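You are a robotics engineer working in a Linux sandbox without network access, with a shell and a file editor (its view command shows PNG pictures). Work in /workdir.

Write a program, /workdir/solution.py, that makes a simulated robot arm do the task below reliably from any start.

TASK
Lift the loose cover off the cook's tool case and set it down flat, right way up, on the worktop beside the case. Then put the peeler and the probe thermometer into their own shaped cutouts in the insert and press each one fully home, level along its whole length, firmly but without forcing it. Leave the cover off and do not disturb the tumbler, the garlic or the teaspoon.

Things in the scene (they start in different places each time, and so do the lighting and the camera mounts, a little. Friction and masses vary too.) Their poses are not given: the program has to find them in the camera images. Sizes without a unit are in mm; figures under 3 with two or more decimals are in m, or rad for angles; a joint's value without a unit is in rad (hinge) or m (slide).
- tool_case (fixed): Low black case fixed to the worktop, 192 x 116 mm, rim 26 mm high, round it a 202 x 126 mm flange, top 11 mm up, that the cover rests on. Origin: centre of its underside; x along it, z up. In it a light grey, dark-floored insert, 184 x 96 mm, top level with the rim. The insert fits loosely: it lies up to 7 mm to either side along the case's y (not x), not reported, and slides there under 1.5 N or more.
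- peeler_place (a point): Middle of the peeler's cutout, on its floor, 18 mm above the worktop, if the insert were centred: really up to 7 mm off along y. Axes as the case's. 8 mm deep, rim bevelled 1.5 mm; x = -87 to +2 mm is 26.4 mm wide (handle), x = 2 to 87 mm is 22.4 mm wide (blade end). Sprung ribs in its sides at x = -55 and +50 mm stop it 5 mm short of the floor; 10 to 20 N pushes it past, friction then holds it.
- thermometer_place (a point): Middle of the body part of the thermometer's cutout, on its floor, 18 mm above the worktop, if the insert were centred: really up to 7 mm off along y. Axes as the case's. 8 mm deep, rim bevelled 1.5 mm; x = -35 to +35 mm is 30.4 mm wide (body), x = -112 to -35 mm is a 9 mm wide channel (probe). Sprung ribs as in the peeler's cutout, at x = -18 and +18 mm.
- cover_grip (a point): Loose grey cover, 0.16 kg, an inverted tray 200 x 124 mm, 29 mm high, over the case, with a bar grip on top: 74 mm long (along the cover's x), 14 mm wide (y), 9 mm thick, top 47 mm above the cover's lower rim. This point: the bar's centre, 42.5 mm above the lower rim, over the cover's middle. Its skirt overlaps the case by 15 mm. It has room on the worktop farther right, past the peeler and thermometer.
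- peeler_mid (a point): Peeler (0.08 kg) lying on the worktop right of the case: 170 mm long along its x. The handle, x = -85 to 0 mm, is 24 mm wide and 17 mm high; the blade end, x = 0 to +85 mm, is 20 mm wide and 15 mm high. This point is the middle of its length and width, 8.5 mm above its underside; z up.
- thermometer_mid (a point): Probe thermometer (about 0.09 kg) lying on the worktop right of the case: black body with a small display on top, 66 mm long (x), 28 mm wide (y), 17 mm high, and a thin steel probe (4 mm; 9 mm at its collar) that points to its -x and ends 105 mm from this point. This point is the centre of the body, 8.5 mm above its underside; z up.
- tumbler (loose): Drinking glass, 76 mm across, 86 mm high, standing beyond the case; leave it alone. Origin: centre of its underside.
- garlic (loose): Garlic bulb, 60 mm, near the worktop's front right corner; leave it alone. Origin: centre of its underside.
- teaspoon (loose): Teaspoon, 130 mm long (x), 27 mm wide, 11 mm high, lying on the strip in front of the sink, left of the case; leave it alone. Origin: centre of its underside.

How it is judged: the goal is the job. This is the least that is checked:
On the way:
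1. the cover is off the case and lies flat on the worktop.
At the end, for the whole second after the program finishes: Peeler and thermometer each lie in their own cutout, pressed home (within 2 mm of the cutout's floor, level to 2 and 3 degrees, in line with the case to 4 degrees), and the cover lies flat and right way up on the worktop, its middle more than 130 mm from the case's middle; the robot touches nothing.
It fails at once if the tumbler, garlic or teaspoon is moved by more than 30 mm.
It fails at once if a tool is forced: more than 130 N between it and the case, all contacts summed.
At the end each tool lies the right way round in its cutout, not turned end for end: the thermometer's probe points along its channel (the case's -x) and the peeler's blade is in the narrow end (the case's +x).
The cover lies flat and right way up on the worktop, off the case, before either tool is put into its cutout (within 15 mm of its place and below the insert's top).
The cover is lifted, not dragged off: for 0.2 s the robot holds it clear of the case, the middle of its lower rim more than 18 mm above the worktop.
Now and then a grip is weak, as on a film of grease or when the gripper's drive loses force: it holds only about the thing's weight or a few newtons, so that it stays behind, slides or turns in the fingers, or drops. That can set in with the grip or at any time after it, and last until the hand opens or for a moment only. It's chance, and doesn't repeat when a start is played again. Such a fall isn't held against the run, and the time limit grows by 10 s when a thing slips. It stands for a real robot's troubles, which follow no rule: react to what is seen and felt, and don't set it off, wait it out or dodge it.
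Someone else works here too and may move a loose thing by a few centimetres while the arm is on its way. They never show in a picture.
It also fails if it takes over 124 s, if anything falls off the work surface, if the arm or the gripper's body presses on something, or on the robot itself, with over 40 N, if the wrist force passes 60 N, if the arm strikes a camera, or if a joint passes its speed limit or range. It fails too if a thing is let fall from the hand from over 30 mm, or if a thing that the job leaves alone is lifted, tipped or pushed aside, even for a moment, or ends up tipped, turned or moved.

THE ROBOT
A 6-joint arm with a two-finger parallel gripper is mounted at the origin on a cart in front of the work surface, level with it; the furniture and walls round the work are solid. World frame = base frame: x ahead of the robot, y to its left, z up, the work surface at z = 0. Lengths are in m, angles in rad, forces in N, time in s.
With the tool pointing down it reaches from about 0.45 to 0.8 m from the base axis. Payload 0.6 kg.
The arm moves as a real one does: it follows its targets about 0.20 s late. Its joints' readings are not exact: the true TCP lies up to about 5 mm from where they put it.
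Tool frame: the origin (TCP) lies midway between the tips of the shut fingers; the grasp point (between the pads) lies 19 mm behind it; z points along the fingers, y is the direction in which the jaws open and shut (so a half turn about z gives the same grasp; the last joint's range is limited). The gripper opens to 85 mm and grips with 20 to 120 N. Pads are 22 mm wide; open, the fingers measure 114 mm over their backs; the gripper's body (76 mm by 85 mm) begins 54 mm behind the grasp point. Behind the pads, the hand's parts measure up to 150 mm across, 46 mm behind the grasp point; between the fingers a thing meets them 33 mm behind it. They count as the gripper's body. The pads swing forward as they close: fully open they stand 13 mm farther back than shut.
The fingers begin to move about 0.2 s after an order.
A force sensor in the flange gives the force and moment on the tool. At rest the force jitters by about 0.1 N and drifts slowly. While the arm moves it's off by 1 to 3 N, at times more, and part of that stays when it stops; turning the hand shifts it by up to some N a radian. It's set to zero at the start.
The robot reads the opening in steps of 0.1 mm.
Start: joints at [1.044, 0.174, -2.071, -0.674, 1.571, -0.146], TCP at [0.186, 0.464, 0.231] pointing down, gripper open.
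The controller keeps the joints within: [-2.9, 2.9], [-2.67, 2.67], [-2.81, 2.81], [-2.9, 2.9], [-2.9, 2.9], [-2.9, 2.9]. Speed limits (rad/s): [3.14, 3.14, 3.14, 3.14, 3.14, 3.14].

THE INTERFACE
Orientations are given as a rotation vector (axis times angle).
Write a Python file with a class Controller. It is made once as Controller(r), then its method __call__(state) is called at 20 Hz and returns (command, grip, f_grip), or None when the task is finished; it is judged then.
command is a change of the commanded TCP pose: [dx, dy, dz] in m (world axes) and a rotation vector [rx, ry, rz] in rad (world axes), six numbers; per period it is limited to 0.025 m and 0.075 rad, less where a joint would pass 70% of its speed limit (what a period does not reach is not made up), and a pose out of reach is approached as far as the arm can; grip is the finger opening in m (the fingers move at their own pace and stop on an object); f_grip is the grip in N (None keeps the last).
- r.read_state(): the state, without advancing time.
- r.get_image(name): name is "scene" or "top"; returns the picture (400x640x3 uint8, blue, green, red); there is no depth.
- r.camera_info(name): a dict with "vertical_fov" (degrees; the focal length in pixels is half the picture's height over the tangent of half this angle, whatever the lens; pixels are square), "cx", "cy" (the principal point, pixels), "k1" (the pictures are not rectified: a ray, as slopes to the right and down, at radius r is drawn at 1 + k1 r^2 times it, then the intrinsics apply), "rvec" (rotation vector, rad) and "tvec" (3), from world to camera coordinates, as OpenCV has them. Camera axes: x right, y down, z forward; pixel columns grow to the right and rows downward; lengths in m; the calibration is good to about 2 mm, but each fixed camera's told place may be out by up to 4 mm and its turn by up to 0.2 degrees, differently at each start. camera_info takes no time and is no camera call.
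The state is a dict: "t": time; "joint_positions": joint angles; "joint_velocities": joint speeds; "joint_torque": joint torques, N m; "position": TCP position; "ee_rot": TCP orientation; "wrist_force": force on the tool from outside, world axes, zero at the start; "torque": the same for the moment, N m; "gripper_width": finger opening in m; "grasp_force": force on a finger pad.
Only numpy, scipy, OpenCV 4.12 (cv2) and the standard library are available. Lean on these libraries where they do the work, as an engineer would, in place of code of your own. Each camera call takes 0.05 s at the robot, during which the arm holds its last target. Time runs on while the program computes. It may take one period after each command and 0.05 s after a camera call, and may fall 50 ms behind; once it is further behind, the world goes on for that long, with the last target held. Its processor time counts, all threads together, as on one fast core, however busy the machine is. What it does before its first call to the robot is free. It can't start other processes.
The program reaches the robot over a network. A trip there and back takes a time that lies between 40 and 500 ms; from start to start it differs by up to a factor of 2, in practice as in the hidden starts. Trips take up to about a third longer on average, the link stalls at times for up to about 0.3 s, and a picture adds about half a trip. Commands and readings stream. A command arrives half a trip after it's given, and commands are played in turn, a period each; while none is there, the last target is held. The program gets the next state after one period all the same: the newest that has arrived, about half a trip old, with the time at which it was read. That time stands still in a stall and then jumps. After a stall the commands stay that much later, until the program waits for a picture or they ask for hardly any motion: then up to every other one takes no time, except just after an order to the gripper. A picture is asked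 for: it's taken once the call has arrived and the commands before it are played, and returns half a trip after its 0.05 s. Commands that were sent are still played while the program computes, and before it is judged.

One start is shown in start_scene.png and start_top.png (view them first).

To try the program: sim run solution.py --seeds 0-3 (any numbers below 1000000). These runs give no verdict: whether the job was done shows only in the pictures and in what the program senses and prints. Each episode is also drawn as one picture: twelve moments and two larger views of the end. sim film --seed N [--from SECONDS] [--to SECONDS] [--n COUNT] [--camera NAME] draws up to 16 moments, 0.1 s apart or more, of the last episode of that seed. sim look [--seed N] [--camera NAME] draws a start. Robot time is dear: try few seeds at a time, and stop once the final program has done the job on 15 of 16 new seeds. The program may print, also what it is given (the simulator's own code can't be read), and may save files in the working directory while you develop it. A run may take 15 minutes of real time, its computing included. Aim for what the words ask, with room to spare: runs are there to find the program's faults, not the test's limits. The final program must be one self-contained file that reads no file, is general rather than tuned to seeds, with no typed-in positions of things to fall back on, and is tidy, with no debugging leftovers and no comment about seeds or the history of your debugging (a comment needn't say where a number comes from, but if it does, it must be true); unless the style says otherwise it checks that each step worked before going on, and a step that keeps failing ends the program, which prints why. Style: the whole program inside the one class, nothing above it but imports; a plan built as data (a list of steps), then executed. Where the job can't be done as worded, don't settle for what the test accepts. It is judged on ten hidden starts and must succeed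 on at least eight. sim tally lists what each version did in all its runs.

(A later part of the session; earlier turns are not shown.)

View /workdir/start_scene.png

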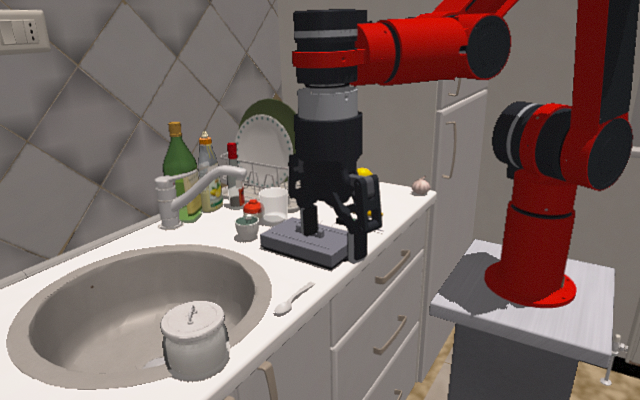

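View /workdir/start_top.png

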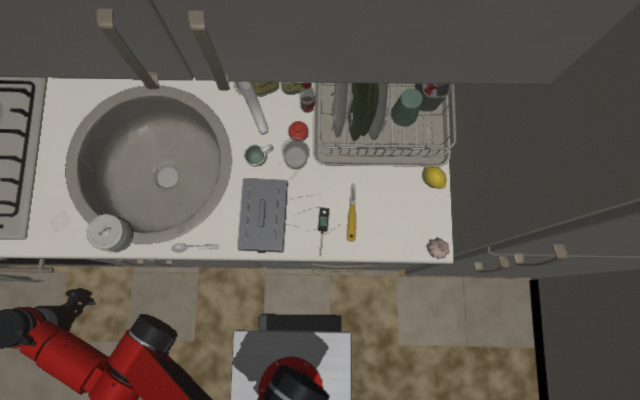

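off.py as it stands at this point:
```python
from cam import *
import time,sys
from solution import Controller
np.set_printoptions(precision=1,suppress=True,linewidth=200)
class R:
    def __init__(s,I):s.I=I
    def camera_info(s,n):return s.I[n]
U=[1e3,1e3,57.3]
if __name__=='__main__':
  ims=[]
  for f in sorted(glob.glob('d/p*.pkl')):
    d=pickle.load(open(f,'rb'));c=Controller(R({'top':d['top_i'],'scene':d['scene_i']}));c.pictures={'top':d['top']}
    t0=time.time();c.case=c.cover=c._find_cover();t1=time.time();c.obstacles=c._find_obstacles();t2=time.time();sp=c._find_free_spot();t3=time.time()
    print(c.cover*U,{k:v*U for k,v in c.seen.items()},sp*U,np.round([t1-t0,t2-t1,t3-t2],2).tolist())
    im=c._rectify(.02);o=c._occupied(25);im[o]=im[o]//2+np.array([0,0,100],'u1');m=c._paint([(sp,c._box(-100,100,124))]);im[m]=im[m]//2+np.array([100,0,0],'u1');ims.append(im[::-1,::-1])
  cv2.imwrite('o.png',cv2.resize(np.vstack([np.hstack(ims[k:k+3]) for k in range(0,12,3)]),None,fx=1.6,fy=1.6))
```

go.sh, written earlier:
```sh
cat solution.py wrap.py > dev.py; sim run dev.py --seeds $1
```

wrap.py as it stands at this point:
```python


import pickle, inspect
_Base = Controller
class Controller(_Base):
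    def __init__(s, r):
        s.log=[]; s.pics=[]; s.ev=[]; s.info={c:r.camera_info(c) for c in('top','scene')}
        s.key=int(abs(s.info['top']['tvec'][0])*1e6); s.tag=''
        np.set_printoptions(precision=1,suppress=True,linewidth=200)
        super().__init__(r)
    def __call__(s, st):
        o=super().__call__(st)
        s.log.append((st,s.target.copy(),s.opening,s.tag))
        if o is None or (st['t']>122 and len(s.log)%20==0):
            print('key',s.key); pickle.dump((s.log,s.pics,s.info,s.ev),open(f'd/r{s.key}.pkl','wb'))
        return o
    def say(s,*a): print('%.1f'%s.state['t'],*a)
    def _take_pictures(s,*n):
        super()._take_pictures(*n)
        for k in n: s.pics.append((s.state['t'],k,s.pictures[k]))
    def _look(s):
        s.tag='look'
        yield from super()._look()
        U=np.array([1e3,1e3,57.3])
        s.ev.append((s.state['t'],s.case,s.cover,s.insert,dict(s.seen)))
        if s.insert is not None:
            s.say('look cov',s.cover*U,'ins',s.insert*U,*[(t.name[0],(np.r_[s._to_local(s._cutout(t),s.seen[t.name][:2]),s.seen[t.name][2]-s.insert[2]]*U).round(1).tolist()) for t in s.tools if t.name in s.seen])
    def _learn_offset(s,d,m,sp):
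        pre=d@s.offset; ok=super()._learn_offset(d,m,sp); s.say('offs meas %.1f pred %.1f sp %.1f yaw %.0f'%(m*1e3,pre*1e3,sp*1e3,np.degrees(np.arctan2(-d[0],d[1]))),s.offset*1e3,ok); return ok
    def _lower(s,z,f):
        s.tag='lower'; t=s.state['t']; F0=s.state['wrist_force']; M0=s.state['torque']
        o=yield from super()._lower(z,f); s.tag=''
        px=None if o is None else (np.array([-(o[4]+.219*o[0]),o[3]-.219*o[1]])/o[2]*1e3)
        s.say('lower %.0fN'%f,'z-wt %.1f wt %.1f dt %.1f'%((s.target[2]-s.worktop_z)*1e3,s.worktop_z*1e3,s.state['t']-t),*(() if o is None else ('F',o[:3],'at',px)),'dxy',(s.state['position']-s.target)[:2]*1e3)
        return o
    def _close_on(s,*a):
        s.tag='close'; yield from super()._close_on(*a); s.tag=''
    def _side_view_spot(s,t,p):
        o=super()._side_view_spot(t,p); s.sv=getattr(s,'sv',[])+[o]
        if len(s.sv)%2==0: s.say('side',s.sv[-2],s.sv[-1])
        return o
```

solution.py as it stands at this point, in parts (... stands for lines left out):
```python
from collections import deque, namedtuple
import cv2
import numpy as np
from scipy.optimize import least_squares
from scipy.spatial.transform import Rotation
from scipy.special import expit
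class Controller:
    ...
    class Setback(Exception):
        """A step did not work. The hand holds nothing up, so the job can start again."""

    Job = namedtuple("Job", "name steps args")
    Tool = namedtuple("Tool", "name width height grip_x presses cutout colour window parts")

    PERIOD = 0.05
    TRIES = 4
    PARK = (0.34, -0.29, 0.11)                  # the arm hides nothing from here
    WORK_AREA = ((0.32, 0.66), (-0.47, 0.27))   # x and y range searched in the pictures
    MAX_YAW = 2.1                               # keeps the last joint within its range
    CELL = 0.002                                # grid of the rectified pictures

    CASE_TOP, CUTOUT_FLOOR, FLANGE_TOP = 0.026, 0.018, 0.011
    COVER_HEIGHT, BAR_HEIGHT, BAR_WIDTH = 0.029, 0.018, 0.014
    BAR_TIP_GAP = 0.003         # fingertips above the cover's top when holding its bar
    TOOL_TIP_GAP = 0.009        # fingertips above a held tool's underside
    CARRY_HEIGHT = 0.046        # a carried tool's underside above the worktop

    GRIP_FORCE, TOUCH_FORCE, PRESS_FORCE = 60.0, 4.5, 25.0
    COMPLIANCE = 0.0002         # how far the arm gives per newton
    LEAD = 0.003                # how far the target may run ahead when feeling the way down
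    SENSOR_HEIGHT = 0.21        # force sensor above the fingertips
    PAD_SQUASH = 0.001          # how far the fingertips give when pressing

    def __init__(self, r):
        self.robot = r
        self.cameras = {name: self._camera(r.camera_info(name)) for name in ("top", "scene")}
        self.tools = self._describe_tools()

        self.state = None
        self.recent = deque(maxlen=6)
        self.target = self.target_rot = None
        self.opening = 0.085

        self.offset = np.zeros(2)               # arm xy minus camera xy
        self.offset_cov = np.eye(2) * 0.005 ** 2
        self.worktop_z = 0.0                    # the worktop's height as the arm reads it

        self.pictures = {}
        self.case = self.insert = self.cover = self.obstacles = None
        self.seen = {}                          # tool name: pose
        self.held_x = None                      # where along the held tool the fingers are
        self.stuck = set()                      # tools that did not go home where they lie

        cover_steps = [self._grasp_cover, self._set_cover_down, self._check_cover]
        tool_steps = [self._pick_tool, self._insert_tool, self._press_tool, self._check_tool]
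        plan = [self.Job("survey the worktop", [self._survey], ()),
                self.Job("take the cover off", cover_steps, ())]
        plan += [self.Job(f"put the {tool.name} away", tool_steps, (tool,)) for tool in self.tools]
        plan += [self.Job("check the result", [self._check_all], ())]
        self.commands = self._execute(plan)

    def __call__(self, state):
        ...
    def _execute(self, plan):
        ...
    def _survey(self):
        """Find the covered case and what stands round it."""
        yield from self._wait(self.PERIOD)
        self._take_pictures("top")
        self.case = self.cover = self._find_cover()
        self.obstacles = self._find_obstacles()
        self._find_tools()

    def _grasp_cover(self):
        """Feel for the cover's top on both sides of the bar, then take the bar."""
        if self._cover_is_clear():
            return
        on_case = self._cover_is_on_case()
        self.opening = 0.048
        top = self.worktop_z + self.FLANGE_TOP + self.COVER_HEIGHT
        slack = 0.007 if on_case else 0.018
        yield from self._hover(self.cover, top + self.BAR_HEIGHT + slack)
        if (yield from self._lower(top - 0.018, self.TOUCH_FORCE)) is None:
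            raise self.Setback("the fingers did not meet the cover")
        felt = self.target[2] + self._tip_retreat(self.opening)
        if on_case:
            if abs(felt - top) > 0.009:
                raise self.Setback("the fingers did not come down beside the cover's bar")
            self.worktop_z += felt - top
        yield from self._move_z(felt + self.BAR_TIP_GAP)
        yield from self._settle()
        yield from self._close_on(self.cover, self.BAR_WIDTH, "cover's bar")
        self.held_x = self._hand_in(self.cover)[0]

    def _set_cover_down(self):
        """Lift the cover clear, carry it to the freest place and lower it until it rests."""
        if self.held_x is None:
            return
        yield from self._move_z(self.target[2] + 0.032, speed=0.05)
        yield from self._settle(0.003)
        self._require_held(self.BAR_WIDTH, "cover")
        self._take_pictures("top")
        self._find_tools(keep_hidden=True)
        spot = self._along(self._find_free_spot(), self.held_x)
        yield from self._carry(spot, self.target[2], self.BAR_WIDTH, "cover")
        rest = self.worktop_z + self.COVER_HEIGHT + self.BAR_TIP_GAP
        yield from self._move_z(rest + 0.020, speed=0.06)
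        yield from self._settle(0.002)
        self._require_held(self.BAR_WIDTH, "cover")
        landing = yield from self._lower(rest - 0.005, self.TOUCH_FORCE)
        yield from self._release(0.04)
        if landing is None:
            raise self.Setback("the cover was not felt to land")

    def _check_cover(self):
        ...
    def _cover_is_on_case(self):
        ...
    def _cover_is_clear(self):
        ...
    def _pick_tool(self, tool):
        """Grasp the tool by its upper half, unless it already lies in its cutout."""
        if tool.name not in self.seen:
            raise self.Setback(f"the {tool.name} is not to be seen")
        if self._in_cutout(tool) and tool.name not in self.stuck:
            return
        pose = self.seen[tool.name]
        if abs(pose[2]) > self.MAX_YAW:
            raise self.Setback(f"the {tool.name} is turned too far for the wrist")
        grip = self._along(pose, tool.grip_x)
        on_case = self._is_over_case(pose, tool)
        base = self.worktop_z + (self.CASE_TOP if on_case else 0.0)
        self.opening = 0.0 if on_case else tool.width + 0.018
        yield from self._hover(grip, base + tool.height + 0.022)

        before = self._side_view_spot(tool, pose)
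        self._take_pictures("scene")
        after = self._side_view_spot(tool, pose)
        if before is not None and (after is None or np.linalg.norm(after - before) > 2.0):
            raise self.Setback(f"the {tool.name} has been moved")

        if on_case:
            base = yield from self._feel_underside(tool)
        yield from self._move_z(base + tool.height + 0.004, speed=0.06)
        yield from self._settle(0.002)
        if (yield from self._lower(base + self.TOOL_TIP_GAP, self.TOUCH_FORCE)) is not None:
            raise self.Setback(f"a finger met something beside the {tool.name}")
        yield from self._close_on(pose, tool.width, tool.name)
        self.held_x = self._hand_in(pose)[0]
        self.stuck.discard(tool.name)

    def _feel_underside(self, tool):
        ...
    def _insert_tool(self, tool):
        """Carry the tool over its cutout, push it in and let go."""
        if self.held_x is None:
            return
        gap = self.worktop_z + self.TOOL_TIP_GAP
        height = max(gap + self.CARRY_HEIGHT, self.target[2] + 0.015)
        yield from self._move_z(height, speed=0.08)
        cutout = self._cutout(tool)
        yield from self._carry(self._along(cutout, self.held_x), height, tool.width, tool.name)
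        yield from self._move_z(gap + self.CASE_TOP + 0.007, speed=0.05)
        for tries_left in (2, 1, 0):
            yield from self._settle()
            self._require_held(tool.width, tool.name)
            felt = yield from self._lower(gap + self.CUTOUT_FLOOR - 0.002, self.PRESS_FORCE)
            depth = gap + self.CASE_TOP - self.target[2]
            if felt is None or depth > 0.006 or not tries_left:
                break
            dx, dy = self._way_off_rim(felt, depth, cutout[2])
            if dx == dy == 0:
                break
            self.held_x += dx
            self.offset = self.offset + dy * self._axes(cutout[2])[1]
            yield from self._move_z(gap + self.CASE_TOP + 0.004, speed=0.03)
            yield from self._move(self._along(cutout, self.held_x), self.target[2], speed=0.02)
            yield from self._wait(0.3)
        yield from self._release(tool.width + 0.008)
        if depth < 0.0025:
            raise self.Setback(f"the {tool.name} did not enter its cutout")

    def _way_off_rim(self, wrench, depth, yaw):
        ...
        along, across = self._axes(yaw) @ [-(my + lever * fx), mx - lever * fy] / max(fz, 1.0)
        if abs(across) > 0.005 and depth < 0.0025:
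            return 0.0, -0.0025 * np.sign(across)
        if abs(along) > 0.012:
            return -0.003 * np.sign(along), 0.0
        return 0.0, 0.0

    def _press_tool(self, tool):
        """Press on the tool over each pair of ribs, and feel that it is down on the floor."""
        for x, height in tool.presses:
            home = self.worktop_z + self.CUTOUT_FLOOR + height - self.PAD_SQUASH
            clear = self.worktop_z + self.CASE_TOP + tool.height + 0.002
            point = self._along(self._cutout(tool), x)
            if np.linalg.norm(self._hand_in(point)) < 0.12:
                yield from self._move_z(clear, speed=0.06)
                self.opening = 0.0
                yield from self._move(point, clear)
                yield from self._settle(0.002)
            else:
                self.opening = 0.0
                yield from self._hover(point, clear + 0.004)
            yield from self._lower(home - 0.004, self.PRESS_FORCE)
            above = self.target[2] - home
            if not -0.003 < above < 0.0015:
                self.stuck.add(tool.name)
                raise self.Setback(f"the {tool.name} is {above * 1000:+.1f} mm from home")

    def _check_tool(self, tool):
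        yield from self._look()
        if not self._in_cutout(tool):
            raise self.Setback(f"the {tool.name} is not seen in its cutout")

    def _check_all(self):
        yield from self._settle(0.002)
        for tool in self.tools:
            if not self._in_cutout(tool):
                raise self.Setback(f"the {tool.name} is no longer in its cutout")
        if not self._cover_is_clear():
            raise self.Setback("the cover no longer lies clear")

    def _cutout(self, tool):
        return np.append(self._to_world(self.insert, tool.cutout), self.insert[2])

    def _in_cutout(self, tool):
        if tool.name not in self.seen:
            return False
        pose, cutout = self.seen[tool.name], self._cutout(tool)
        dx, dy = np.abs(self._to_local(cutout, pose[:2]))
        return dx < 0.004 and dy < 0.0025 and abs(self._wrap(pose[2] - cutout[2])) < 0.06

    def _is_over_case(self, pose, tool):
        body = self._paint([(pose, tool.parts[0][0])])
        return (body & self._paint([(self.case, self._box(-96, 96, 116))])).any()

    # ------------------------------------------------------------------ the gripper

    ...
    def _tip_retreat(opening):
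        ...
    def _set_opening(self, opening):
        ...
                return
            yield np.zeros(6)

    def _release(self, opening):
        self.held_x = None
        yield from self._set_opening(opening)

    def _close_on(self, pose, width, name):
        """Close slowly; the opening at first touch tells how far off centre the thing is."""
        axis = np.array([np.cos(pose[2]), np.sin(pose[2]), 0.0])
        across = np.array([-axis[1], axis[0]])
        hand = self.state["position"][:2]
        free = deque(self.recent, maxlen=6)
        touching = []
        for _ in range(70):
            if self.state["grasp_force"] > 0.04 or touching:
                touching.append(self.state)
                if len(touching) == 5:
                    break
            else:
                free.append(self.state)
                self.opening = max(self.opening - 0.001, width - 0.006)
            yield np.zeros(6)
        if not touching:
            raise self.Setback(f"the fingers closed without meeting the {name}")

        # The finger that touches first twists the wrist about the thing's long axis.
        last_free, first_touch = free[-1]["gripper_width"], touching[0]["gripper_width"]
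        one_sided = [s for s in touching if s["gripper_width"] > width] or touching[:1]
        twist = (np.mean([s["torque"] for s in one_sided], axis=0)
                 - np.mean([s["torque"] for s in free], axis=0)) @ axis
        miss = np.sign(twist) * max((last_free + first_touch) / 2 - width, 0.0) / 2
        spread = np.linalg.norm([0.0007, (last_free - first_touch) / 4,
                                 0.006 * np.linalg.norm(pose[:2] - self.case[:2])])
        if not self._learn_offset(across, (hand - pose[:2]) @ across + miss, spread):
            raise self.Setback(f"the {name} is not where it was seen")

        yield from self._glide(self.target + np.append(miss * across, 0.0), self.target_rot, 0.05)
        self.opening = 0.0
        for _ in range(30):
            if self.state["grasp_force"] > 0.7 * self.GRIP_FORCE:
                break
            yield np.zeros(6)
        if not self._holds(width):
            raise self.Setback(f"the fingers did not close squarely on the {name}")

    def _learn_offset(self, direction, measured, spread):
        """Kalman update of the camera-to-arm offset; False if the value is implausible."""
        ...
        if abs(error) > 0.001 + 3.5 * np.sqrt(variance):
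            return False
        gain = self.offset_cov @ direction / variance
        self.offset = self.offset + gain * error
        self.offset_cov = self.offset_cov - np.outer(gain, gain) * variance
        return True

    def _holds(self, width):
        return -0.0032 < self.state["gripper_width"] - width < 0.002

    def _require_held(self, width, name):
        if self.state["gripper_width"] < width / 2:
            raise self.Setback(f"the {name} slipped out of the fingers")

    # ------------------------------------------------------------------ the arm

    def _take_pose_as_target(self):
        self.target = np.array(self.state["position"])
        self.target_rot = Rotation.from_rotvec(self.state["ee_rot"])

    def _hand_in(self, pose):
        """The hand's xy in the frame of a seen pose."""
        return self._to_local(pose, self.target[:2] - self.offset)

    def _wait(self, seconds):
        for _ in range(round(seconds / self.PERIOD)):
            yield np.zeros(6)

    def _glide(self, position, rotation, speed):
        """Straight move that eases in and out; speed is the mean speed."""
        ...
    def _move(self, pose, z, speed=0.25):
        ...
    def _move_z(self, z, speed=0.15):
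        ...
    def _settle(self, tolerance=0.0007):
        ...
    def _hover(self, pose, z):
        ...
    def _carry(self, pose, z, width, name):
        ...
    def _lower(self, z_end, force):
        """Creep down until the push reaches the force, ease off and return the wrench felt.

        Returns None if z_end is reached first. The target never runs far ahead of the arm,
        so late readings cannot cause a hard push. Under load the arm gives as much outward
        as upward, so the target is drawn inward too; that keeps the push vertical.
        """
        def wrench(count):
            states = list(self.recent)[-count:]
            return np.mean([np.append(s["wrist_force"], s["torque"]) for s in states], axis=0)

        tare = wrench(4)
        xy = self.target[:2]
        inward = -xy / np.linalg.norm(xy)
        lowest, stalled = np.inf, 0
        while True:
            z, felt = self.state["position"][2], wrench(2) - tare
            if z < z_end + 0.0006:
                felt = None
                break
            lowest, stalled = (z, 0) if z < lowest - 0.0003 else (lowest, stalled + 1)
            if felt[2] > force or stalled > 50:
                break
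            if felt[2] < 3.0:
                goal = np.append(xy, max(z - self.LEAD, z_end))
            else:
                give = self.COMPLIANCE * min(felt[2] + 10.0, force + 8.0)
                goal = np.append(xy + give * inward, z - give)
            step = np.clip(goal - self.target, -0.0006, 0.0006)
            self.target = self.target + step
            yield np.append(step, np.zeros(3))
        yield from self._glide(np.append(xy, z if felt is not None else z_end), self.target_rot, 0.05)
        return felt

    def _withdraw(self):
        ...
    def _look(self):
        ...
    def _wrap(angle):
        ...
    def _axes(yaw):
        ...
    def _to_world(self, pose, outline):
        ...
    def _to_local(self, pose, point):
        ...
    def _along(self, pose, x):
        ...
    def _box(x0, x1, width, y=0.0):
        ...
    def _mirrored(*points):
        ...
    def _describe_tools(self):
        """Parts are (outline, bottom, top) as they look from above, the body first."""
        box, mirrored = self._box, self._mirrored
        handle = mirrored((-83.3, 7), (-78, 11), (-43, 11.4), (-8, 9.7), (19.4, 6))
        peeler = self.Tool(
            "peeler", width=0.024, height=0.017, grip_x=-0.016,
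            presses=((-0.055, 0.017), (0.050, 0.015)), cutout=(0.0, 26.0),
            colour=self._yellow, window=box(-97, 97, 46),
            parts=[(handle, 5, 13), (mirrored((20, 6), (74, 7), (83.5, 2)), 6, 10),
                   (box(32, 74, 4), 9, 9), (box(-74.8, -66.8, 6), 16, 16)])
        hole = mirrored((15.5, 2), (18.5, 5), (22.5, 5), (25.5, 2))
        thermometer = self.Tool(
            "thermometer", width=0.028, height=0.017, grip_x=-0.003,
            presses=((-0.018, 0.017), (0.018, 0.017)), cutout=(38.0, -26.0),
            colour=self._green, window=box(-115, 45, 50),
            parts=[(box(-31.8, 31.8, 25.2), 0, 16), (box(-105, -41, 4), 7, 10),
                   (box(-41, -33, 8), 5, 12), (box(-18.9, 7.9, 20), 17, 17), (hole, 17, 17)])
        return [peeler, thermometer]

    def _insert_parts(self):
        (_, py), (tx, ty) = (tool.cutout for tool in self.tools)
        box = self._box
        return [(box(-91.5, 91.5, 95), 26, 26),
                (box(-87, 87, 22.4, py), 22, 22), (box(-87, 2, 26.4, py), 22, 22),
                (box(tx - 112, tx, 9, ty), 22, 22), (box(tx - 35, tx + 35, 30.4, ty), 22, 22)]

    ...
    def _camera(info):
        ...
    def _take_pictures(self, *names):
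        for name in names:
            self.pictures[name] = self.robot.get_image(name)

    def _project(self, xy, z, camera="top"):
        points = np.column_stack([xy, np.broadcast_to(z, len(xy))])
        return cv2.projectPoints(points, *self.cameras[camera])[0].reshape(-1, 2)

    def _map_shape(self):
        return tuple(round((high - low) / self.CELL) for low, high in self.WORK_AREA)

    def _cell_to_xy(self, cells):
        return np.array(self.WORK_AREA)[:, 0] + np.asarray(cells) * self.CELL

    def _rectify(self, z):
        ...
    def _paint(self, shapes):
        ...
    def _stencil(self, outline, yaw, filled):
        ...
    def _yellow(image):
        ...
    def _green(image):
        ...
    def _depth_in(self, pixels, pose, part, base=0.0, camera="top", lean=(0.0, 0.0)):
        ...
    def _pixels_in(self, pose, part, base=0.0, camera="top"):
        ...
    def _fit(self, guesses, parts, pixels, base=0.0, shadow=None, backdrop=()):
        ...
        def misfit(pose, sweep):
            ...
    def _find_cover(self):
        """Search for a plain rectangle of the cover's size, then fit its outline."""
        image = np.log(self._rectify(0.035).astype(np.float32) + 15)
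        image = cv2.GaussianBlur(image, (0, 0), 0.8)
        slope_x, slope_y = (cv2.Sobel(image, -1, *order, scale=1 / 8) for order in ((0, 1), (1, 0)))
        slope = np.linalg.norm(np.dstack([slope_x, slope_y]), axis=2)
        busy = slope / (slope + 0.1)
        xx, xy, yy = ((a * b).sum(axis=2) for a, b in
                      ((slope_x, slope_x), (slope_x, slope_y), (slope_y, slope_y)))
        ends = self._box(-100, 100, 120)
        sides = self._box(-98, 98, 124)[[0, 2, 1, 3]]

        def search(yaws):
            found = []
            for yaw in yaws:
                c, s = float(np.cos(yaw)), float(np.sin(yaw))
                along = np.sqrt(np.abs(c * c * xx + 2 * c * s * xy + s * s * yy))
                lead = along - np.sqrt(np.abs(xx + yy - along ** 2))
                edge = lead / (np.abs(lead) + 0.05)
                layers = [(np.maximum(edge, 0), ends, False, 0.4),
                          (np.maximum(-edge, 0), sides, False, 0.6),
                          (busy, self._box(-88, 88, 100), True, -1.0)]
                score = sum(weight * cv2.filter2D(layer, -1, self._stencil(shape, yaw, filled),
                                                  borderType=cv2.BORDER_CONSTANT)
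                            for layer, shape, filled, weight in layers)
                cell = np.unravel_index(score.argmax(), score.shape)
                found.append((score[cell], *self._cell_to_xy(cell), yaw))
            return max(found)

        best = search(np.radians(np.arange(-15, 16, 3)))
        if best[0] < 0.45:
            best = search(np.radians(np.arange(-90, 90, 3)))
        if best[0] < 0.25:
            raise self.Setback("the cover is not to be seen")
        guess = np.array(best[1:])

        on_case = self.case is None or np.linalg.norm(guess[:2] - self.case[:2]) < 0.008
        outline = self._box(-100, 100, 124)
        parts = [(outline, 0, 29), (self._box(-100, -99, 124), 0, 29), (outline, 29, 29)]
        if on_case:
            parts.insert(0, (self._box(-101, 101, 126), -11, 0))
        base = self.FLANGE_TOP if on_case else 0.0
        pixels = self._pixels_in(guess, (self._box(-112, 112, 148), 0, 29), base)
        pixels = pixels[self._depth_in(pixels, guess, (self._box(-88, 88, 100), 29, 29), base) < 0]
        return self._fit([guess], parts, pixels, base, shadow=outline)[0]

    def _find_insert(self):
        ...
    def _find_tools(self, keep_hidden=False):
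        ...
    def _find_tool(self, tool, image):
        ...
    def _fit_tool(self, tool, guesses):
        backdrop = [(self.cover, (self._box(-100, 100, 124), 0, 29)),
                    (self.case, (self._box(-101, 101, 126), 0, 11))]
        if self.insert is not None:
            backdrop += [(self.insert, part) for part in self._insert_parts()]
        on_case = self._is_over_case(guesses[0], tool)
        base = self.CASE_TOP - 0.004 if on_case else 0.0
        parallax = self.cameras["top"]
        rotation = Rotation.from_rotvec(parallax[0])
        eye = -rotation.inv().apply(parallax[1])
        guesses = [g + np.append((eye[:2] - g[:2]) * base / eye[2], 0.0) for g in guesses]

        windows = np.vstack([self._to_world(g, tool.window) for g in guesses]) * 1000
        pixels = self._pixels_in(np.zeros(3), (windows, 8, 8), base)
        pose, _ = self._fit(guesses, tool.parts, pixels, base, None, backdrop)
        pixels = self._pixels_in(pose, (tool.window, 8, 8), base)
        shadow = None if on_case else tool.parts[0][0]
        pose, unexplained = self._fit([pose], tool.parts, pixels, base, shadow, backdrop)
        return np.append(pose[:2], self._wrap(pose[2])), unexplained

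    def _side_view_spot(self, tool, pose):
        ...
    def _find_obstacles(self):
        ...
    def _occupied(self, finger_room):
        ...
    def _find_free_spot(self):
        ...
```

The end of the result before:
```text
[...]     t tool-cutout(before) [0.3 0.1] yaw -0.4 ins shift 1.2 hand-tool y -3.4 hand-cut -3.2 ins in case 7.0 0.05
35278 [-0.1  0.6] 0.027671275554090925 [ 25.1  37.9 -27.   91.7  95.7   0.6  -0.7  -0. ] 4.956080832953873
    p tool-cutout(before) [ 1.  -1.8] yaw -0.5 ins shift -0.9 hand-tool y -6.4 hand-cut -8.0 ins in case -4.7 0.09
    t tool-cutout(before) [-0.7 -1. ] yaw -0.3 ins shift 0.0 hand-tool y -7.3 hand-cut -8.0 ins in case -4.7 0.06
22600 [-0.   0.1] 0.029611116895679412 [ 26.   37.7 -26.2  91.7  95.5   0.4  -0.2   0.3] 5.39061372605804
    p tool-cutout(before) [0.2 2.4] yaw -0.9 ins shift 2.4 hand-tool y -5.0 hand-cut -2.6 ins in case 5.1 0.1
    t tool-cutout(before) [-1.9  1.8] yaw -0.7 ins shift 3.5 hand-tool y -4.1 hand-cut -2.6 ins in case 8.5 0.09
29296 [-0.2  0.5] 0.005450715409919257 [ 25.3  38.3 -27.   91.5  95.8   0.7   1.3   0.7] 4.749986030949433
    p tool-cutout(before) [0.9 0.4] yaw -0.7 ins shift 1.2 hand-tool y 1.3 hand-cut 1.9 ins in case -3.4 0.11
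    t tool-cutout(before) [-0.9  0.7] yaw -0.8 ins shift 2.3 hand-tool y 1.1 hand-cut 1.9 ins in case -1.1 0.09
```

```bash
cd /workdir; python3 - <<'E'
s=open('solution.py').read()
def between(a,b,new):
    global s
    i=s.index(a);j=s.index(b,i);s=s[:i]+new+s[j:]
def rep(a,b):
    global s
    assert a in s,a
    s=s.replace(a,b)
rep("PARK = (0.34, -0.29, 0.11)","PARK = (0.29, -0.31, 0.11)")
rep("CARRY_HEIGHT = 0.046","CARRY_HEIGHT = 0.042")
rep("LEAD = 0.003  ","LEAD = 0.0034 ")
between('    def _grasp_cover','    def _set_cover_down','''    def _grasp_cover(self):
        """Centre the fingers on the cover's bar, feel for the cover's top and take the bar."""
        if self._cover_is_clear():
            return
        on_case = self._cover_is_on_case()
        top = self.worktop_z + self.COVER_HEIGHT + (self.FLANGE_TOP if on_case else 0.0)
        self.opening = 0.054
        # On the case it cannot have shifted. Elsewhere it may even lie on top of something.
        yield from self._hover(self.cover, top + (0.005 if on_case else 0.045))
        if (yield from self._lower(top + 0.005, self.TOUCH_FORCE)) is not None:
            yield from self._move_z(self.target[2] + self._tip_retreat(self.opening) + 0.004)
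            yield from self._settle()
        yield from self._centre_on(self.cover, self.BAR_WIDTH, "cover's bar", learn=on_case)
        yield from self._set_opening(self.BAR_WIDTH + 0.008)
        yield from self._settle()
        if (yield from self._lower(self.target[2] - 0.015, self.TOUCH_FORCE)) is None:
            raise self.Setback("the fingers did not meet the cover's top")
        if on_case:
            self.worktop_z += self.target[2] + self._tip_retreat(self.opening) - top
        yield from self._move_z(self.target[2] + self.BAR_TIP_GAP)
        yield from self._settle(0.001)
        yield from self._clamp(self.cover, self.BAR_WIDTH, "cover's bar")

''')
rep("yield from self._move_z(rest + 0.020, speed=0.06)","yield from self._move_z(rest + 0.015, speed=0.06)")
rep('''        if self._in_cutout(tool) and tool.name not in self.stuck:''','''        if self._in_cutout(tool, slack=1.0) and tool.name not in self.stuck:''')
rep('''            base = yield from self._feel_underside(tool)
''','''            base = yield from self._feel_underside(tool)
            pose = self._raised(pose, base - self.worktop_z - self.LYING_ON_CASE)
''')
rep('''        yield from self._close_on(pose, tool.width, tool.name)
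        self.held_x = self._hand_in(pose)[0]
''','''        yield from self._centre_on(pose, tool.width, tool.name, learn=True)
        yield from self._clamp(pose, tool.width, tool.name)
''')
rep('''    COVER_HEIGHT, BAR_HEIGHT, BAR_WIDTH = 0.029, 0.018, 0.014
''','''    LYING_ON_CASE = 0.022       # assumed underside of a tool on or in the insert
    COVER_HEIGHT, BAR_WIDTH = 0.029, 0.014
''')
rep('''        yield from self._release(tool.width + 0.008)
        if depth < 0.0025:''','''        self.seated_at = self.state["position"][:2] if felt is not None and depth > 0.004 else None
        yield from self._release(tool.width + 0.008)
        if depth < 0.0025:''')
rep('''        self.stuck = set() ''','''        self.seated_at = None                   # the hand's xy as it seated the last tool
        self.stuck = set() ''')
between('    def _press_tool','    def _check_all','''    def _press_tool(self, tool):
        """Press on the tool over each pair of ribs, and feel that it is down on the floor."""
        clear = self.worktop_z + self.CASE_TOP + tool.height + 0.002
        presses = list(tool.presses)
        for turn, (x, height) in enumerate(presses):
            point = self._along(self._cutout(tool), x)
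            if self.target[2] < self.PARK[2]:
                yield from self._move_z(clear, speed=0.06)
                self.opening = 0.0
                yield from self._move(point, clear)
                yield from self._settle(0.002)
            else:
                self.opening = 0.0
                yield from self._hover(point, clear + 0.003)
            home = self.worktop_z + self.CUTOUT_FLOOR + height - self.PAD_SQUASH
            felt = yield from self._lower(home - 0.004, self.PRESS_FORCE)
            above = self.target[2] - home
            if felt is not None and above < 0.0015:
                clear = home + 0.008
            elif turn == 0 and 0 < above < 0.0065:
                presses.append((x, height))     # it may give once the other end is down
            else:
                self.stuck.add(tool.name)
                raise self.Setback(f"the {tool.name} is {above * 1000:+.1f} mm from home")

    def _check_tool(self, tool):
        """See that the tool is in its cutout; where it ended up refines the offset."""
        seated_at = self.seated_at
        yield from self._look()
        if not self._in_cutout(tool):
            raise self.Setback(f"the {tool.name} is not seen in its cutout")
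        if seated_at is not None:
            pose = self._raised(self.seen[tool.name], self.CUTOUT_FLOOR - self.LYING_ON_CASE)
            across = self._axes(self.insert[2])[1]
            self._learn_offset(across, (seated_at - pose[:2]) @ across, 0.0005)

''')
between('    def _in_cutout','    def _is_over_case','''    def _in_cutout(self, tool, slack=1.8):
        if tool.name not in self.seen:
            return False
        pose, cutout = self.seen[tool.name], self._cutout(tool)
        error = np.append(self._to_local(cutout, pose[:2]), self._wrap(pose[2] - cutout[2]))
        return (np.abs(error) < slack * np.array([0.0035, 0.002, 0.05])).all()

''')
rep('''    def _close_on(self, pose, width, name):
        """Close slowly; the opening at first touch tells how far off centre the thing is."""''','''    def _centre_on(self, pose, width, name, learn):
        """Close slowly; the opening at first touch tells how far off centre the thing is."""''')
rep("np.linalg.norm([0.0007,","np.linalg.norm([0.0009,")
rep("        if not self._learn_offset(across, (hand - pose[:2]) @ across + miss, spread):","        if learn and not self._learn_offset(across, (hand - pose[:2]) @ across + miss, spread):")
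rep('''seen")

        yield from self._glide(self.target + np.append(miss * across, 0.0), self.target_rot, 0.05)
        self.opening = 0.0
''','''seen")
        yield from self._glide(self.target + np.append(miss * across, 0.0), self.target_rot, 0.05)

    def _clamp(self, pose, width, name):
        self.opening = 0.0
''')
rep('''        if not self._holds(width):
            raise self.Setback(f"the fingers did not close squarely on the {name}")
''','''        if not -0.0032 < self.state["gripper_width"] - width < 0.002:
            raise self.Setback(f"the fingers did not close squarely on the {name}")
        self.held_x = self._to_local(pose, self.target[:2] - self.offset)[0]
''')
between('    def _holds(','    def _require_held','')
between('    def _hand_in(','    def _wait(','')
between('        lowest, stalled = np.inf, 0','            step = np.clip(goal','''        dwell = 0 if force == self.TOUCH_FORCE else 5
        lowest, stalled, give = np.inf, 0, 0.0
        while True:
            z, felt = self.state["position"][2], wrench(2) - tare
            if z < z_end + 0.0006:
                felt = None
                break
            lowest, stalled = (z, 0) if z < lowest - 0.0003 else (lowest, stalled + 1)
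            if felt[2] > force and stalled >= dwell or felt[2] > force + 10 or stalled > 60:
                break
            if felt[2] < 3.0:
                give = 0.0
                goal = np.append(xy, max(z - self.LEAD, z_end))
            else:
                give = max(give, self.COMPLIANCE * min(felt[2] + 12.0, self.PRESS_FORCE))
                if stalled > 8 and felt[2] < force:
                    give = min(give + 0.00012, 0.009)
                goal = np.append(xy + give * inward, z - give)
''')
rep('''        yield from self._glide(np.append(xy, z if felt is not None else z_end), self.target_rot, 0.05)''','''        rest = np.append(xy, z_end if felt is None else z)
        yield from self._glide(rest, self.target_rot, 0.05)''')
rep('''        self.held_x = None
        if self.state["grasp_force"]''','''        self.held_x = self.seated_at = None
        if self.state["grasp_force"]''')
rep("cutout=(0.0, 26.0)","cutout=(0.0, 25.5)");rep("cutout=(38.0, -26.0)","cutout=(38.0, -26.7)");rep("box(-91.5, 91.5, 95)","box(-91.7, 91.7, 95.7)")
between('        base = self.CASE_TOP - 0.004 if on_case','        windows = ','''        base = self.LYING_ON_CASE if on_case else 0.0
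        guesses = [self._raised(guess, base) for guess in guesses]
''')
rep('''    def _map_shape(self):''','''    def _raised(self, pose, height):
        """The true pose of a thing that is this much higher than was assumed in finding it."""
        rvec, tvec = self.cameras["top"][:2]
        eye = -Rotation.from_rotvec(rvec).inv().apply(tvec)
        return pose + np.append((eye[:2] - pose[:2]) * height / eye[2], 0.0)

    def _map_shape(self):''')
rep('''        busy = slope / (slope + 0.1)
''','''        brightness = image.mean(axis=2)
        bare = brightness > np.percentile(brightness, 75) - 0.08
        unlike_cover = slope / (slope + 0.1) + 0.5 * bare.astype(np.float32)
''')
rep("(busy, self._box","(unlike_cover, self._box")
rep("Search for a plain rectangle","Search for a plain grey rectangle")
open('solution.py','w').write(s)
s=open('wrap.py').read()
rep('''def _close_on(s,*a):
        s.tag='close'; yield from super()._close_on(*a)''','''def _centre_on(s,*a,**k):
        s.tag='close'; yield from super()._centre_on(*a,**k)''')
open('wrap.py','w').write(s)
E
sed 's/        if best\[0\] < 0.45:/        print(round(float(best[0]),2),end=" ")\n&/' solution.py > tmp_s.py; python3 - <<'E'
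from off import *
import tmp_s
for f in sorted(glob.glob('d/p*.pkl')):
    d=pickle.load(open(f,'rb'));c=tmp_s.Controller(R({'top':d['top_i'],'scene':d['scene_i']}));c.pictures={'top':d['top']};c._find_cover()
for f in sorted(glob.glob('d/r*.pkl')):
    log,pics,I,ev=pickle.load(open(f,'rb'));c=tmp_s.Controller(R(I));print()
    for p in [p for p in pics if p[1]=='top'][2:]: c.pictures={'top':p[2]};c.case=ev[0][1];print(c._find_cover()*U,end='')
E
echo; sh go.sh 4-7
```

```text
0.54 0.57 0.59 0.54 0.54 0.57 0.57 0.47 0.6 0.5 0.53 0.54 
0.4 [ 478.6 -285.2    0.2]0.41 [ 478.6 -285.1    0.2]0.41 [ 478.6 -285.1    0.2]
0.62 [ 481.9 -281.2    0.3]0.62 [ 484.3 -279.3    0.8]0.62 [ 481.9 -281.2    0.3]0.62 [ 482.  -281.1    0.3]
0.53 [ 484.9 -272.4    2.3]0.53 [ 484.8 -271.2    2. ]0.53 [ 484.4 -272.2    1.8]
0.55 [ 475.9 -273.8    0.1]0.56 [ 475.6 -273.6    0.2]0.56 [ 475.6 -273.6    0.2]
seed 4: ran (91.59 s, 1.52 s of it while the program computed)
  peaks (forces smoothed over 0.04 s; joint_speed as a share of its limit): {'wrist_N': 36.91, 'joint_speed': 0.32}
  printed:
    5.9 lower 4N z-wt 45.0 wt 0.0 dt 0.2 dxy [0.3 0. ]
    8.6 offs meas -0.9 pred 0.0 sp 0.9 yaw -10 [-0.2 -0.9] True
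    10.7 lower 4N z-wt 40.9 wt 0.0 dt 1.4 F [-3.6 -0.9  7.7] at [24.4 23.5] dxy [1.6 0.1]
    20.4 lower 4N z-wt 31.5 wt 1.7 dt 3.4 F [-1.3  1.   5.7] at [ 5.3 -5.1] dxy [ 1.5 -1.1]
    23.0 look cov [ 472.  -274.3    0.2] ins [474.7  97.4  -9.9] ('p', [20.4, -188.0, 7.7]) ('t', [3.6, -221.4, 23.0])
    27.0 side [349.4 216.3] [349.4 216.5]
    30.8 lower 4N z-wt 9.0 wt 1.7 dt 2.4 dxy [-0.  0.]
    32.2 offs meas -3.3 pred -0.9 sp 1.4 yaw -2 [ 2.3 -1.9] True
    39.3 lower 25N z-wt 27.2 wt 1.7 dt 4.4 F [-7.  -0.1 25.9] at [-2.7 -3.3] dxy [-1.  0.]
    46.1 lower 25N z-wt 34.4 wt 1.7 dt 4.8 F [ 1.5  1.1 25.8] at [ 1.8 -0.3] dxy [ 2.1 -0.1]
    53.1 lower 25N z-wt 31.9 wt 1.7 dt 5.4 F [ 5.   0.7 18. ] at [-9.5  0.2] dxy [ 1.3 -1.1]
    55.9 look cov [ 471.9 -274.3    0.2] ins [474.6  97.2  -9.9] ('p', [1.4, -1.4, -0.8]) ('t', [3.6, -221.2, 23.0])
    55.9 offs meas -0.6 pred -1.5 sp 0.5 yaw -10 [ 3.3 -1.5] True
    59.8 side [354.1 200.3] [353.9 200.2]
    63.5 lower 4N z-wt 9.0 wt 1.7 dt 2.4 dxy [-0.1  0. ]
    64.8 offs meas -5.7 pred -2.2 sp 1.8 yaw 13 [ 7.6 -2.3] True
    71.9 lower 25N z-wt 27.3 wt 1.7 dt 4.0 F [-9.8  0.3 25.1] at [ 5.  -1.3] dxy [-1.9  0.5]
    79.6 lower 25N z-wt 34.1 wt 1.7 dt 6.0 F [ 2.1  1.  22.8] at [3.  0.1] dxy [ 1.5 -0.3]
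    85.9 lower 25N z-wt 34.1 wt 1.7 dt 5.1 F [ 5.   1.1 18. ] at [-8.  -4.3] dxy [ 1.2 -1. ]
    88.5 look cov [ 471.9 -274.3    0.2] ins [474.7  97.8  -9.9] ('p', [1.2, -1.4, -0.7]) ('t', [-1.2, -0.4, 0.5])
    88.5 offs meas -1.4 pred -0.9 sp 0.5 yaw -10 [ 7.2 -2.4] True
    Done: the cover is off and both tools are home.
    key 8548
seed 5: ran (87.05 s, 1.57 s of it while the program computed)
  peaks (forces smoothed over 0.04 s; joint_speed as a share of its limit): {'wrist_N': 35.63, 'joint_speed': 0.3}
  printed:
    5.6 lower 4N z-wt 45.0 wt 0.0 dt 0.1 dxy [0.3 0. ]
    8.1 offs meas -2.2 pred 0.0 sp 0.9 yaw -5 [-0.2 -2.1] True
    10.2 lower 4N z-wt 40.9 wt 0.0 dt 1.3 F [-2.8 -0.6  7. ] at [11.6 18.1] dxy [1.5 0.2]
    19.8 lower 4N z-wt 31.5 wt 1.7 dt 3.2 F [-1.3  1.   5.8] at [ 8.  -4.8] dxy [ 1.6 -1.2]
    22.3 look cov [ 473.  -272.1    0.3] ins [473.9 103.7  -5.1] ('p', [25.5, -199.6, 3.3]) ('t', [-6.3, -231.4, 1.7])
    26.2 side [352.2 224. ] [352.4 224. ]
    29.7 lower 4N z-wt 9.0 wt 1.7 dt 2.2 dxy [-0.  0.]
    31.2 offs meas -1.5 pred -2.1 sp 1.4 yaw -2 [-0.5 -1.9] True
    38.1 lower 25N z-wt 27.2 wt 1.7 dt 4.2 F [-7.4 -0.8 26.1] at [-0.5 -2.4] dxy [-1.2 -0.1]
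    44.4 lower 25N z-wt 34.3 wt 1.7 dt 4.5 F [ 2.   1.3 25.1] at [ 2.2 -0.9] dxy [ 2.3 -0.3]
    51.7 lower 25N z-wt 31.8 wt 1.7 dt 5.6 F [ 2.5  1.3 19.8] at [-1.6 -2.1] dxy [ 1.1 -0.7]
    54.5 look cov [ 472.9 -272.1    0.3] ins [473.9 103.1  -5.1] ('p', [0.9, -1.3, -0.8]) ('t', [-6.3, -230.8, 1.7])
    54.5 offs meas -0.8 pred -2.0 sp 0.5 yaw -5 [ 0.2 -1.1] True
    58.2 side [359.  209.4] [358.8 209.6]
    61.8 lower 4N z-wt 9.0 wt 1.7 dt 2.3 dxy [-0.  0.]
    63.1 offs meas -3.9 pred -1.1 sp 1.9 yaw -3 [ 0.6 -1.3] True
    70.6 lower 25N z-wt 27.2 wt 1.7 dt 4.5 F [-9.5 -0.4 26.2] at [ 3.3 -1.5] dxy [-1.3  0. ]
    77.9 lower 25N z-wt 34.1 wt 1.7 dt 5.6 F [ 4.   1.3 20.8] at [ 2.1 -1.9] dxy [ 1.8 -0.4]
    81.5 lower 25N z-wt 34.0 wt 1.7 dt 2.3 F [-16.5  -0.3  25.3] at [9.4 3.3] dxy [1.3 0.2]
    84.1 look cov [ 473.  -272.2    0.3] ins [474.  104.1  -5.1] ('p', [0.9, -1.6, -0.8]) ('t', [-0.7, -0.4, 0.6])
    84.1 offs meas -2.3 pred -1.2 sp 0.5 yaw -5 [ 0.2 -1.7] True
    Done: the cover is off and both tools are home.
    key 21529
seed 6: ran (80.35 s, 1.49 s of it while the program computed)
  peaks (forces smoothed over 0.04 s; joint_speed as a share of its limit): {'wrist_N': 34.05, 'joint_speed': 0.35}
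  printed:
    5.6 lower 4N z-wt 45.0 wt 0.0 dt 0.1 dxy [0.3 0. ]
    8.1 offs meas -2.1 pred 0.0 sp 1.0 yaw -3 [-0.1 -2. ] True
    10.0 lower 4N z-wt 40.9 wt 0.0 dt 1.2 F [-3.2 -1.1  7.2] at [ 9.  26.7] dxy [1.3 0.1]
    18.4 lower 4N z-wt 34.8 wt 1.7 dt 2.6 F [-1.5  1.1  5.4] at [19.2  1. ] dxy [ 1.6 -1.1]
    20.9 look cov [ 479.2 -284.9    0.6] ins [470.1  92.9  -2.8] ('p', [-1.7, -204.1, -11.2]) ('t', [-10.3, -224.5, -10.0])
    24.6 side [357.5 222.2] [357.5 222.4]
    27.8 lower 4N z-wt 9.0 wt 1.7 dt 2.0 dxy [-0. -0.]
    29.3 offs meas -1.4 pred -2.0 sp 1.4 yaw -14 [ 0.7 -1.9] True
    35.9 lower 25N z-wt 29.9 wt 1.7 dt 3.9 F [-8.1 -0.5 26.9] at [ 1.9 -1. ] dxy [-0.8 -0.3]
    40.5 lower 25N z-wt 34.3 wt 1.7 dt 2.8 F [-10.9  -0.6  25.6] at [10.  -1.3] dxy [2.2 0.5]
    47.2 lower 25N z-wt 31.8 wt 1.7 dt 5.1 F [ 3.1  1.4 20.6] at [-7.8 -1.5] dxy [ 1.2 -0.8]
    50.0 look cov [ 479.2 -284.9    0.6] ins [470.   91.6  -2.8] ('p', [0.4, -0.8, -0.8]) ('t', [-10.2, -223.2, -9.9])
    50.0 offs meas -0.7 pred -1.9 sp 0.5 yaw -3 [-0.8 -1. ] True
    53.5 side [353.8 205.9] [353.9 206.1]
    56.7 lower 4N z-wt 9.0 wt 1.7 dt 2.0 dxy [-0.  0.]
    58.1 offs meas -2.7 pred -1.1 sp 1.8 yaw -13 [-1.9 -1. ] True
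    64.9 lower 25N z-wt 27.2 wt 1.7 dt 4.0 F [-8.8 -0.7 26.7] at [ 3.1 -2.2] dxy [-0.9 -0.2]
    69.0 lower 25N z-wt 34.0 wt 1.7 dt 2.5 F [-16.1  -0.3  25.2] at [11.9 -0.9] dxy [1.2 0.1]
    75.0 lower 25N z-wt 34.1 wt 1.7 dt 4.8 F [ 2.1  1.8 21.1] at [-2.5 -5.6] dxy [ 1.1 -0.6]
    77.6 look cov [ 479.2 -284.9    0.6] ins [470.   91.5  -2.8] ('p', [0.3, -0.9, -0.6]) ('t', [-0.6, -0.3, 0.4])
    77.6 offs meas -1.3 pred -1.0 sp 0.5 yaw -3 [-1.7 -1.1] True
    Done: the cover is off and both tools are home.
    key 57320
seed 7: ran (93.06 s, 1.61 s of it while the program computed)
  peaks (forces smoothed over 0.04 s; joint_speed as a share of its limit): {'wrist_N': 31.27, 'joint_speed': 0.3}
  printed:
    5.6 lower 4N z-wt 45.0 wt 0.0 dt 0.2 dxy [0.3 0. ]
    8.2 offs meas -2.0 pred 0.0 sp 0.9 yaw -6 [-0.2 -1.9] True
    10.4 lower 4N z-wt 40.9 wt 0.0 dt 1.4 F [-2.7 -0.4  6.3] at [25.5 15. ] dxy [1.6 0.2]
    20.4 lower 4N z-wt 31.5 wt 1.7 dt 3.5 F [-0.8  1.4  5. ] at [  1.  -29.3] dxy [ 1.5 -1.2]
    23.0 look cov [ 486.5 -283.5    5.5] ins [472.  112.9  -6.2] ('p', [19.5, -215.6, -0.6]) ('t', [-10.2, -248.6, 20.1])
    27.0 side [350.3 228. ] [350.7 228.3]
    30.8 lower 4N z-wt 9.0 wt 1.7 dt 2.4 dxy [-0. -0.]
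    32.2 offs meas -4.1 pred -1.9 sp 1.5 yaw -7 [-0.4 -2.5] True
    39.7 lower 25N z-wt 27.2 wt 1.7 dt 4.6 F [-7.1 -0.7 27.2] at [ 0.8 -3. ] dxy [-0.4  0.2]
    46.6 lower 25N z-wt 34.3 wt 1.7 dt 5.0 F [ 2.1  1.  26.9] at [0.4 1.5] dxy [ 2.4 -0.3]
    53.8 lower 25N z-wt 31.8 wt 1.7 dt 5.5 F [ 3.1  1.3 19.6] at [-6.4 -2.7] dxy [ 1.1 -0.8]
    56.6 look cov [ 486.5 -283.5    5.5] ins [472.  113.3  -6.2] ('p', [0.9, -1.4, -0.7]) ('t', [-10.2, -249.0, 20.2])
    56.6 offs meas -1.9 pred -2.5 sp 0.5 yaw -6 [-0.4 -2.1] True
    60.5 side [358.2 212.7] [358.2 212.7]
    64.4 lower 4N z-wt 9.0 wt 1.7 dt 2.4 dxy [-0.  0.]
    65.8 offs meas -3.9 pred -1.9 sp 1.9 yaw 14 [ 2.1 -2.4] True
    73.5 lower 25N z-wt 27.2 wt 1.7 dt 4.6 F [-8.  -0.6 25.2] at [1.9 1. ] dxy [-0.9  0.3]
    80.8 lower 25N z-wt 34.1 wt 1.7 dt 5.7 F [ 5.   0.9 21.1] at [-3.5 -0.4] dxy [ 1.9 -0.5]
    87.1 lower 25N z-wt 34.1 wt 1.7 dt 5.0 F [ 6.3  1.  16.7] at [-7.2 -1.9] dxy [ 1.5 -1.2]
    89.8 look cov [ 486.5 -283.5    5.5] ins [472.1 114.   -6.2] ('p', [1.0, -1.4, -0.7]) ('t', [-0.3, -0.7, 0.3])
    89.8 offs meas -2.4 pred -2.1 sp 0.5 yaw -6 [ 2.  -2.5] True
    Done: the cover is off and both tools are home.
    key 52747
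seed 4 drawn, picture: /workdir/pics/film_29_4.png
seed 5 drawn, picture: /workdir/pics/film_29_5.png
seed 6 drawn, picture: /workdir/pics/film_29_6.png
seed 7 drawn, picture: /workdir/pics/film_29_7.png
4 run
```

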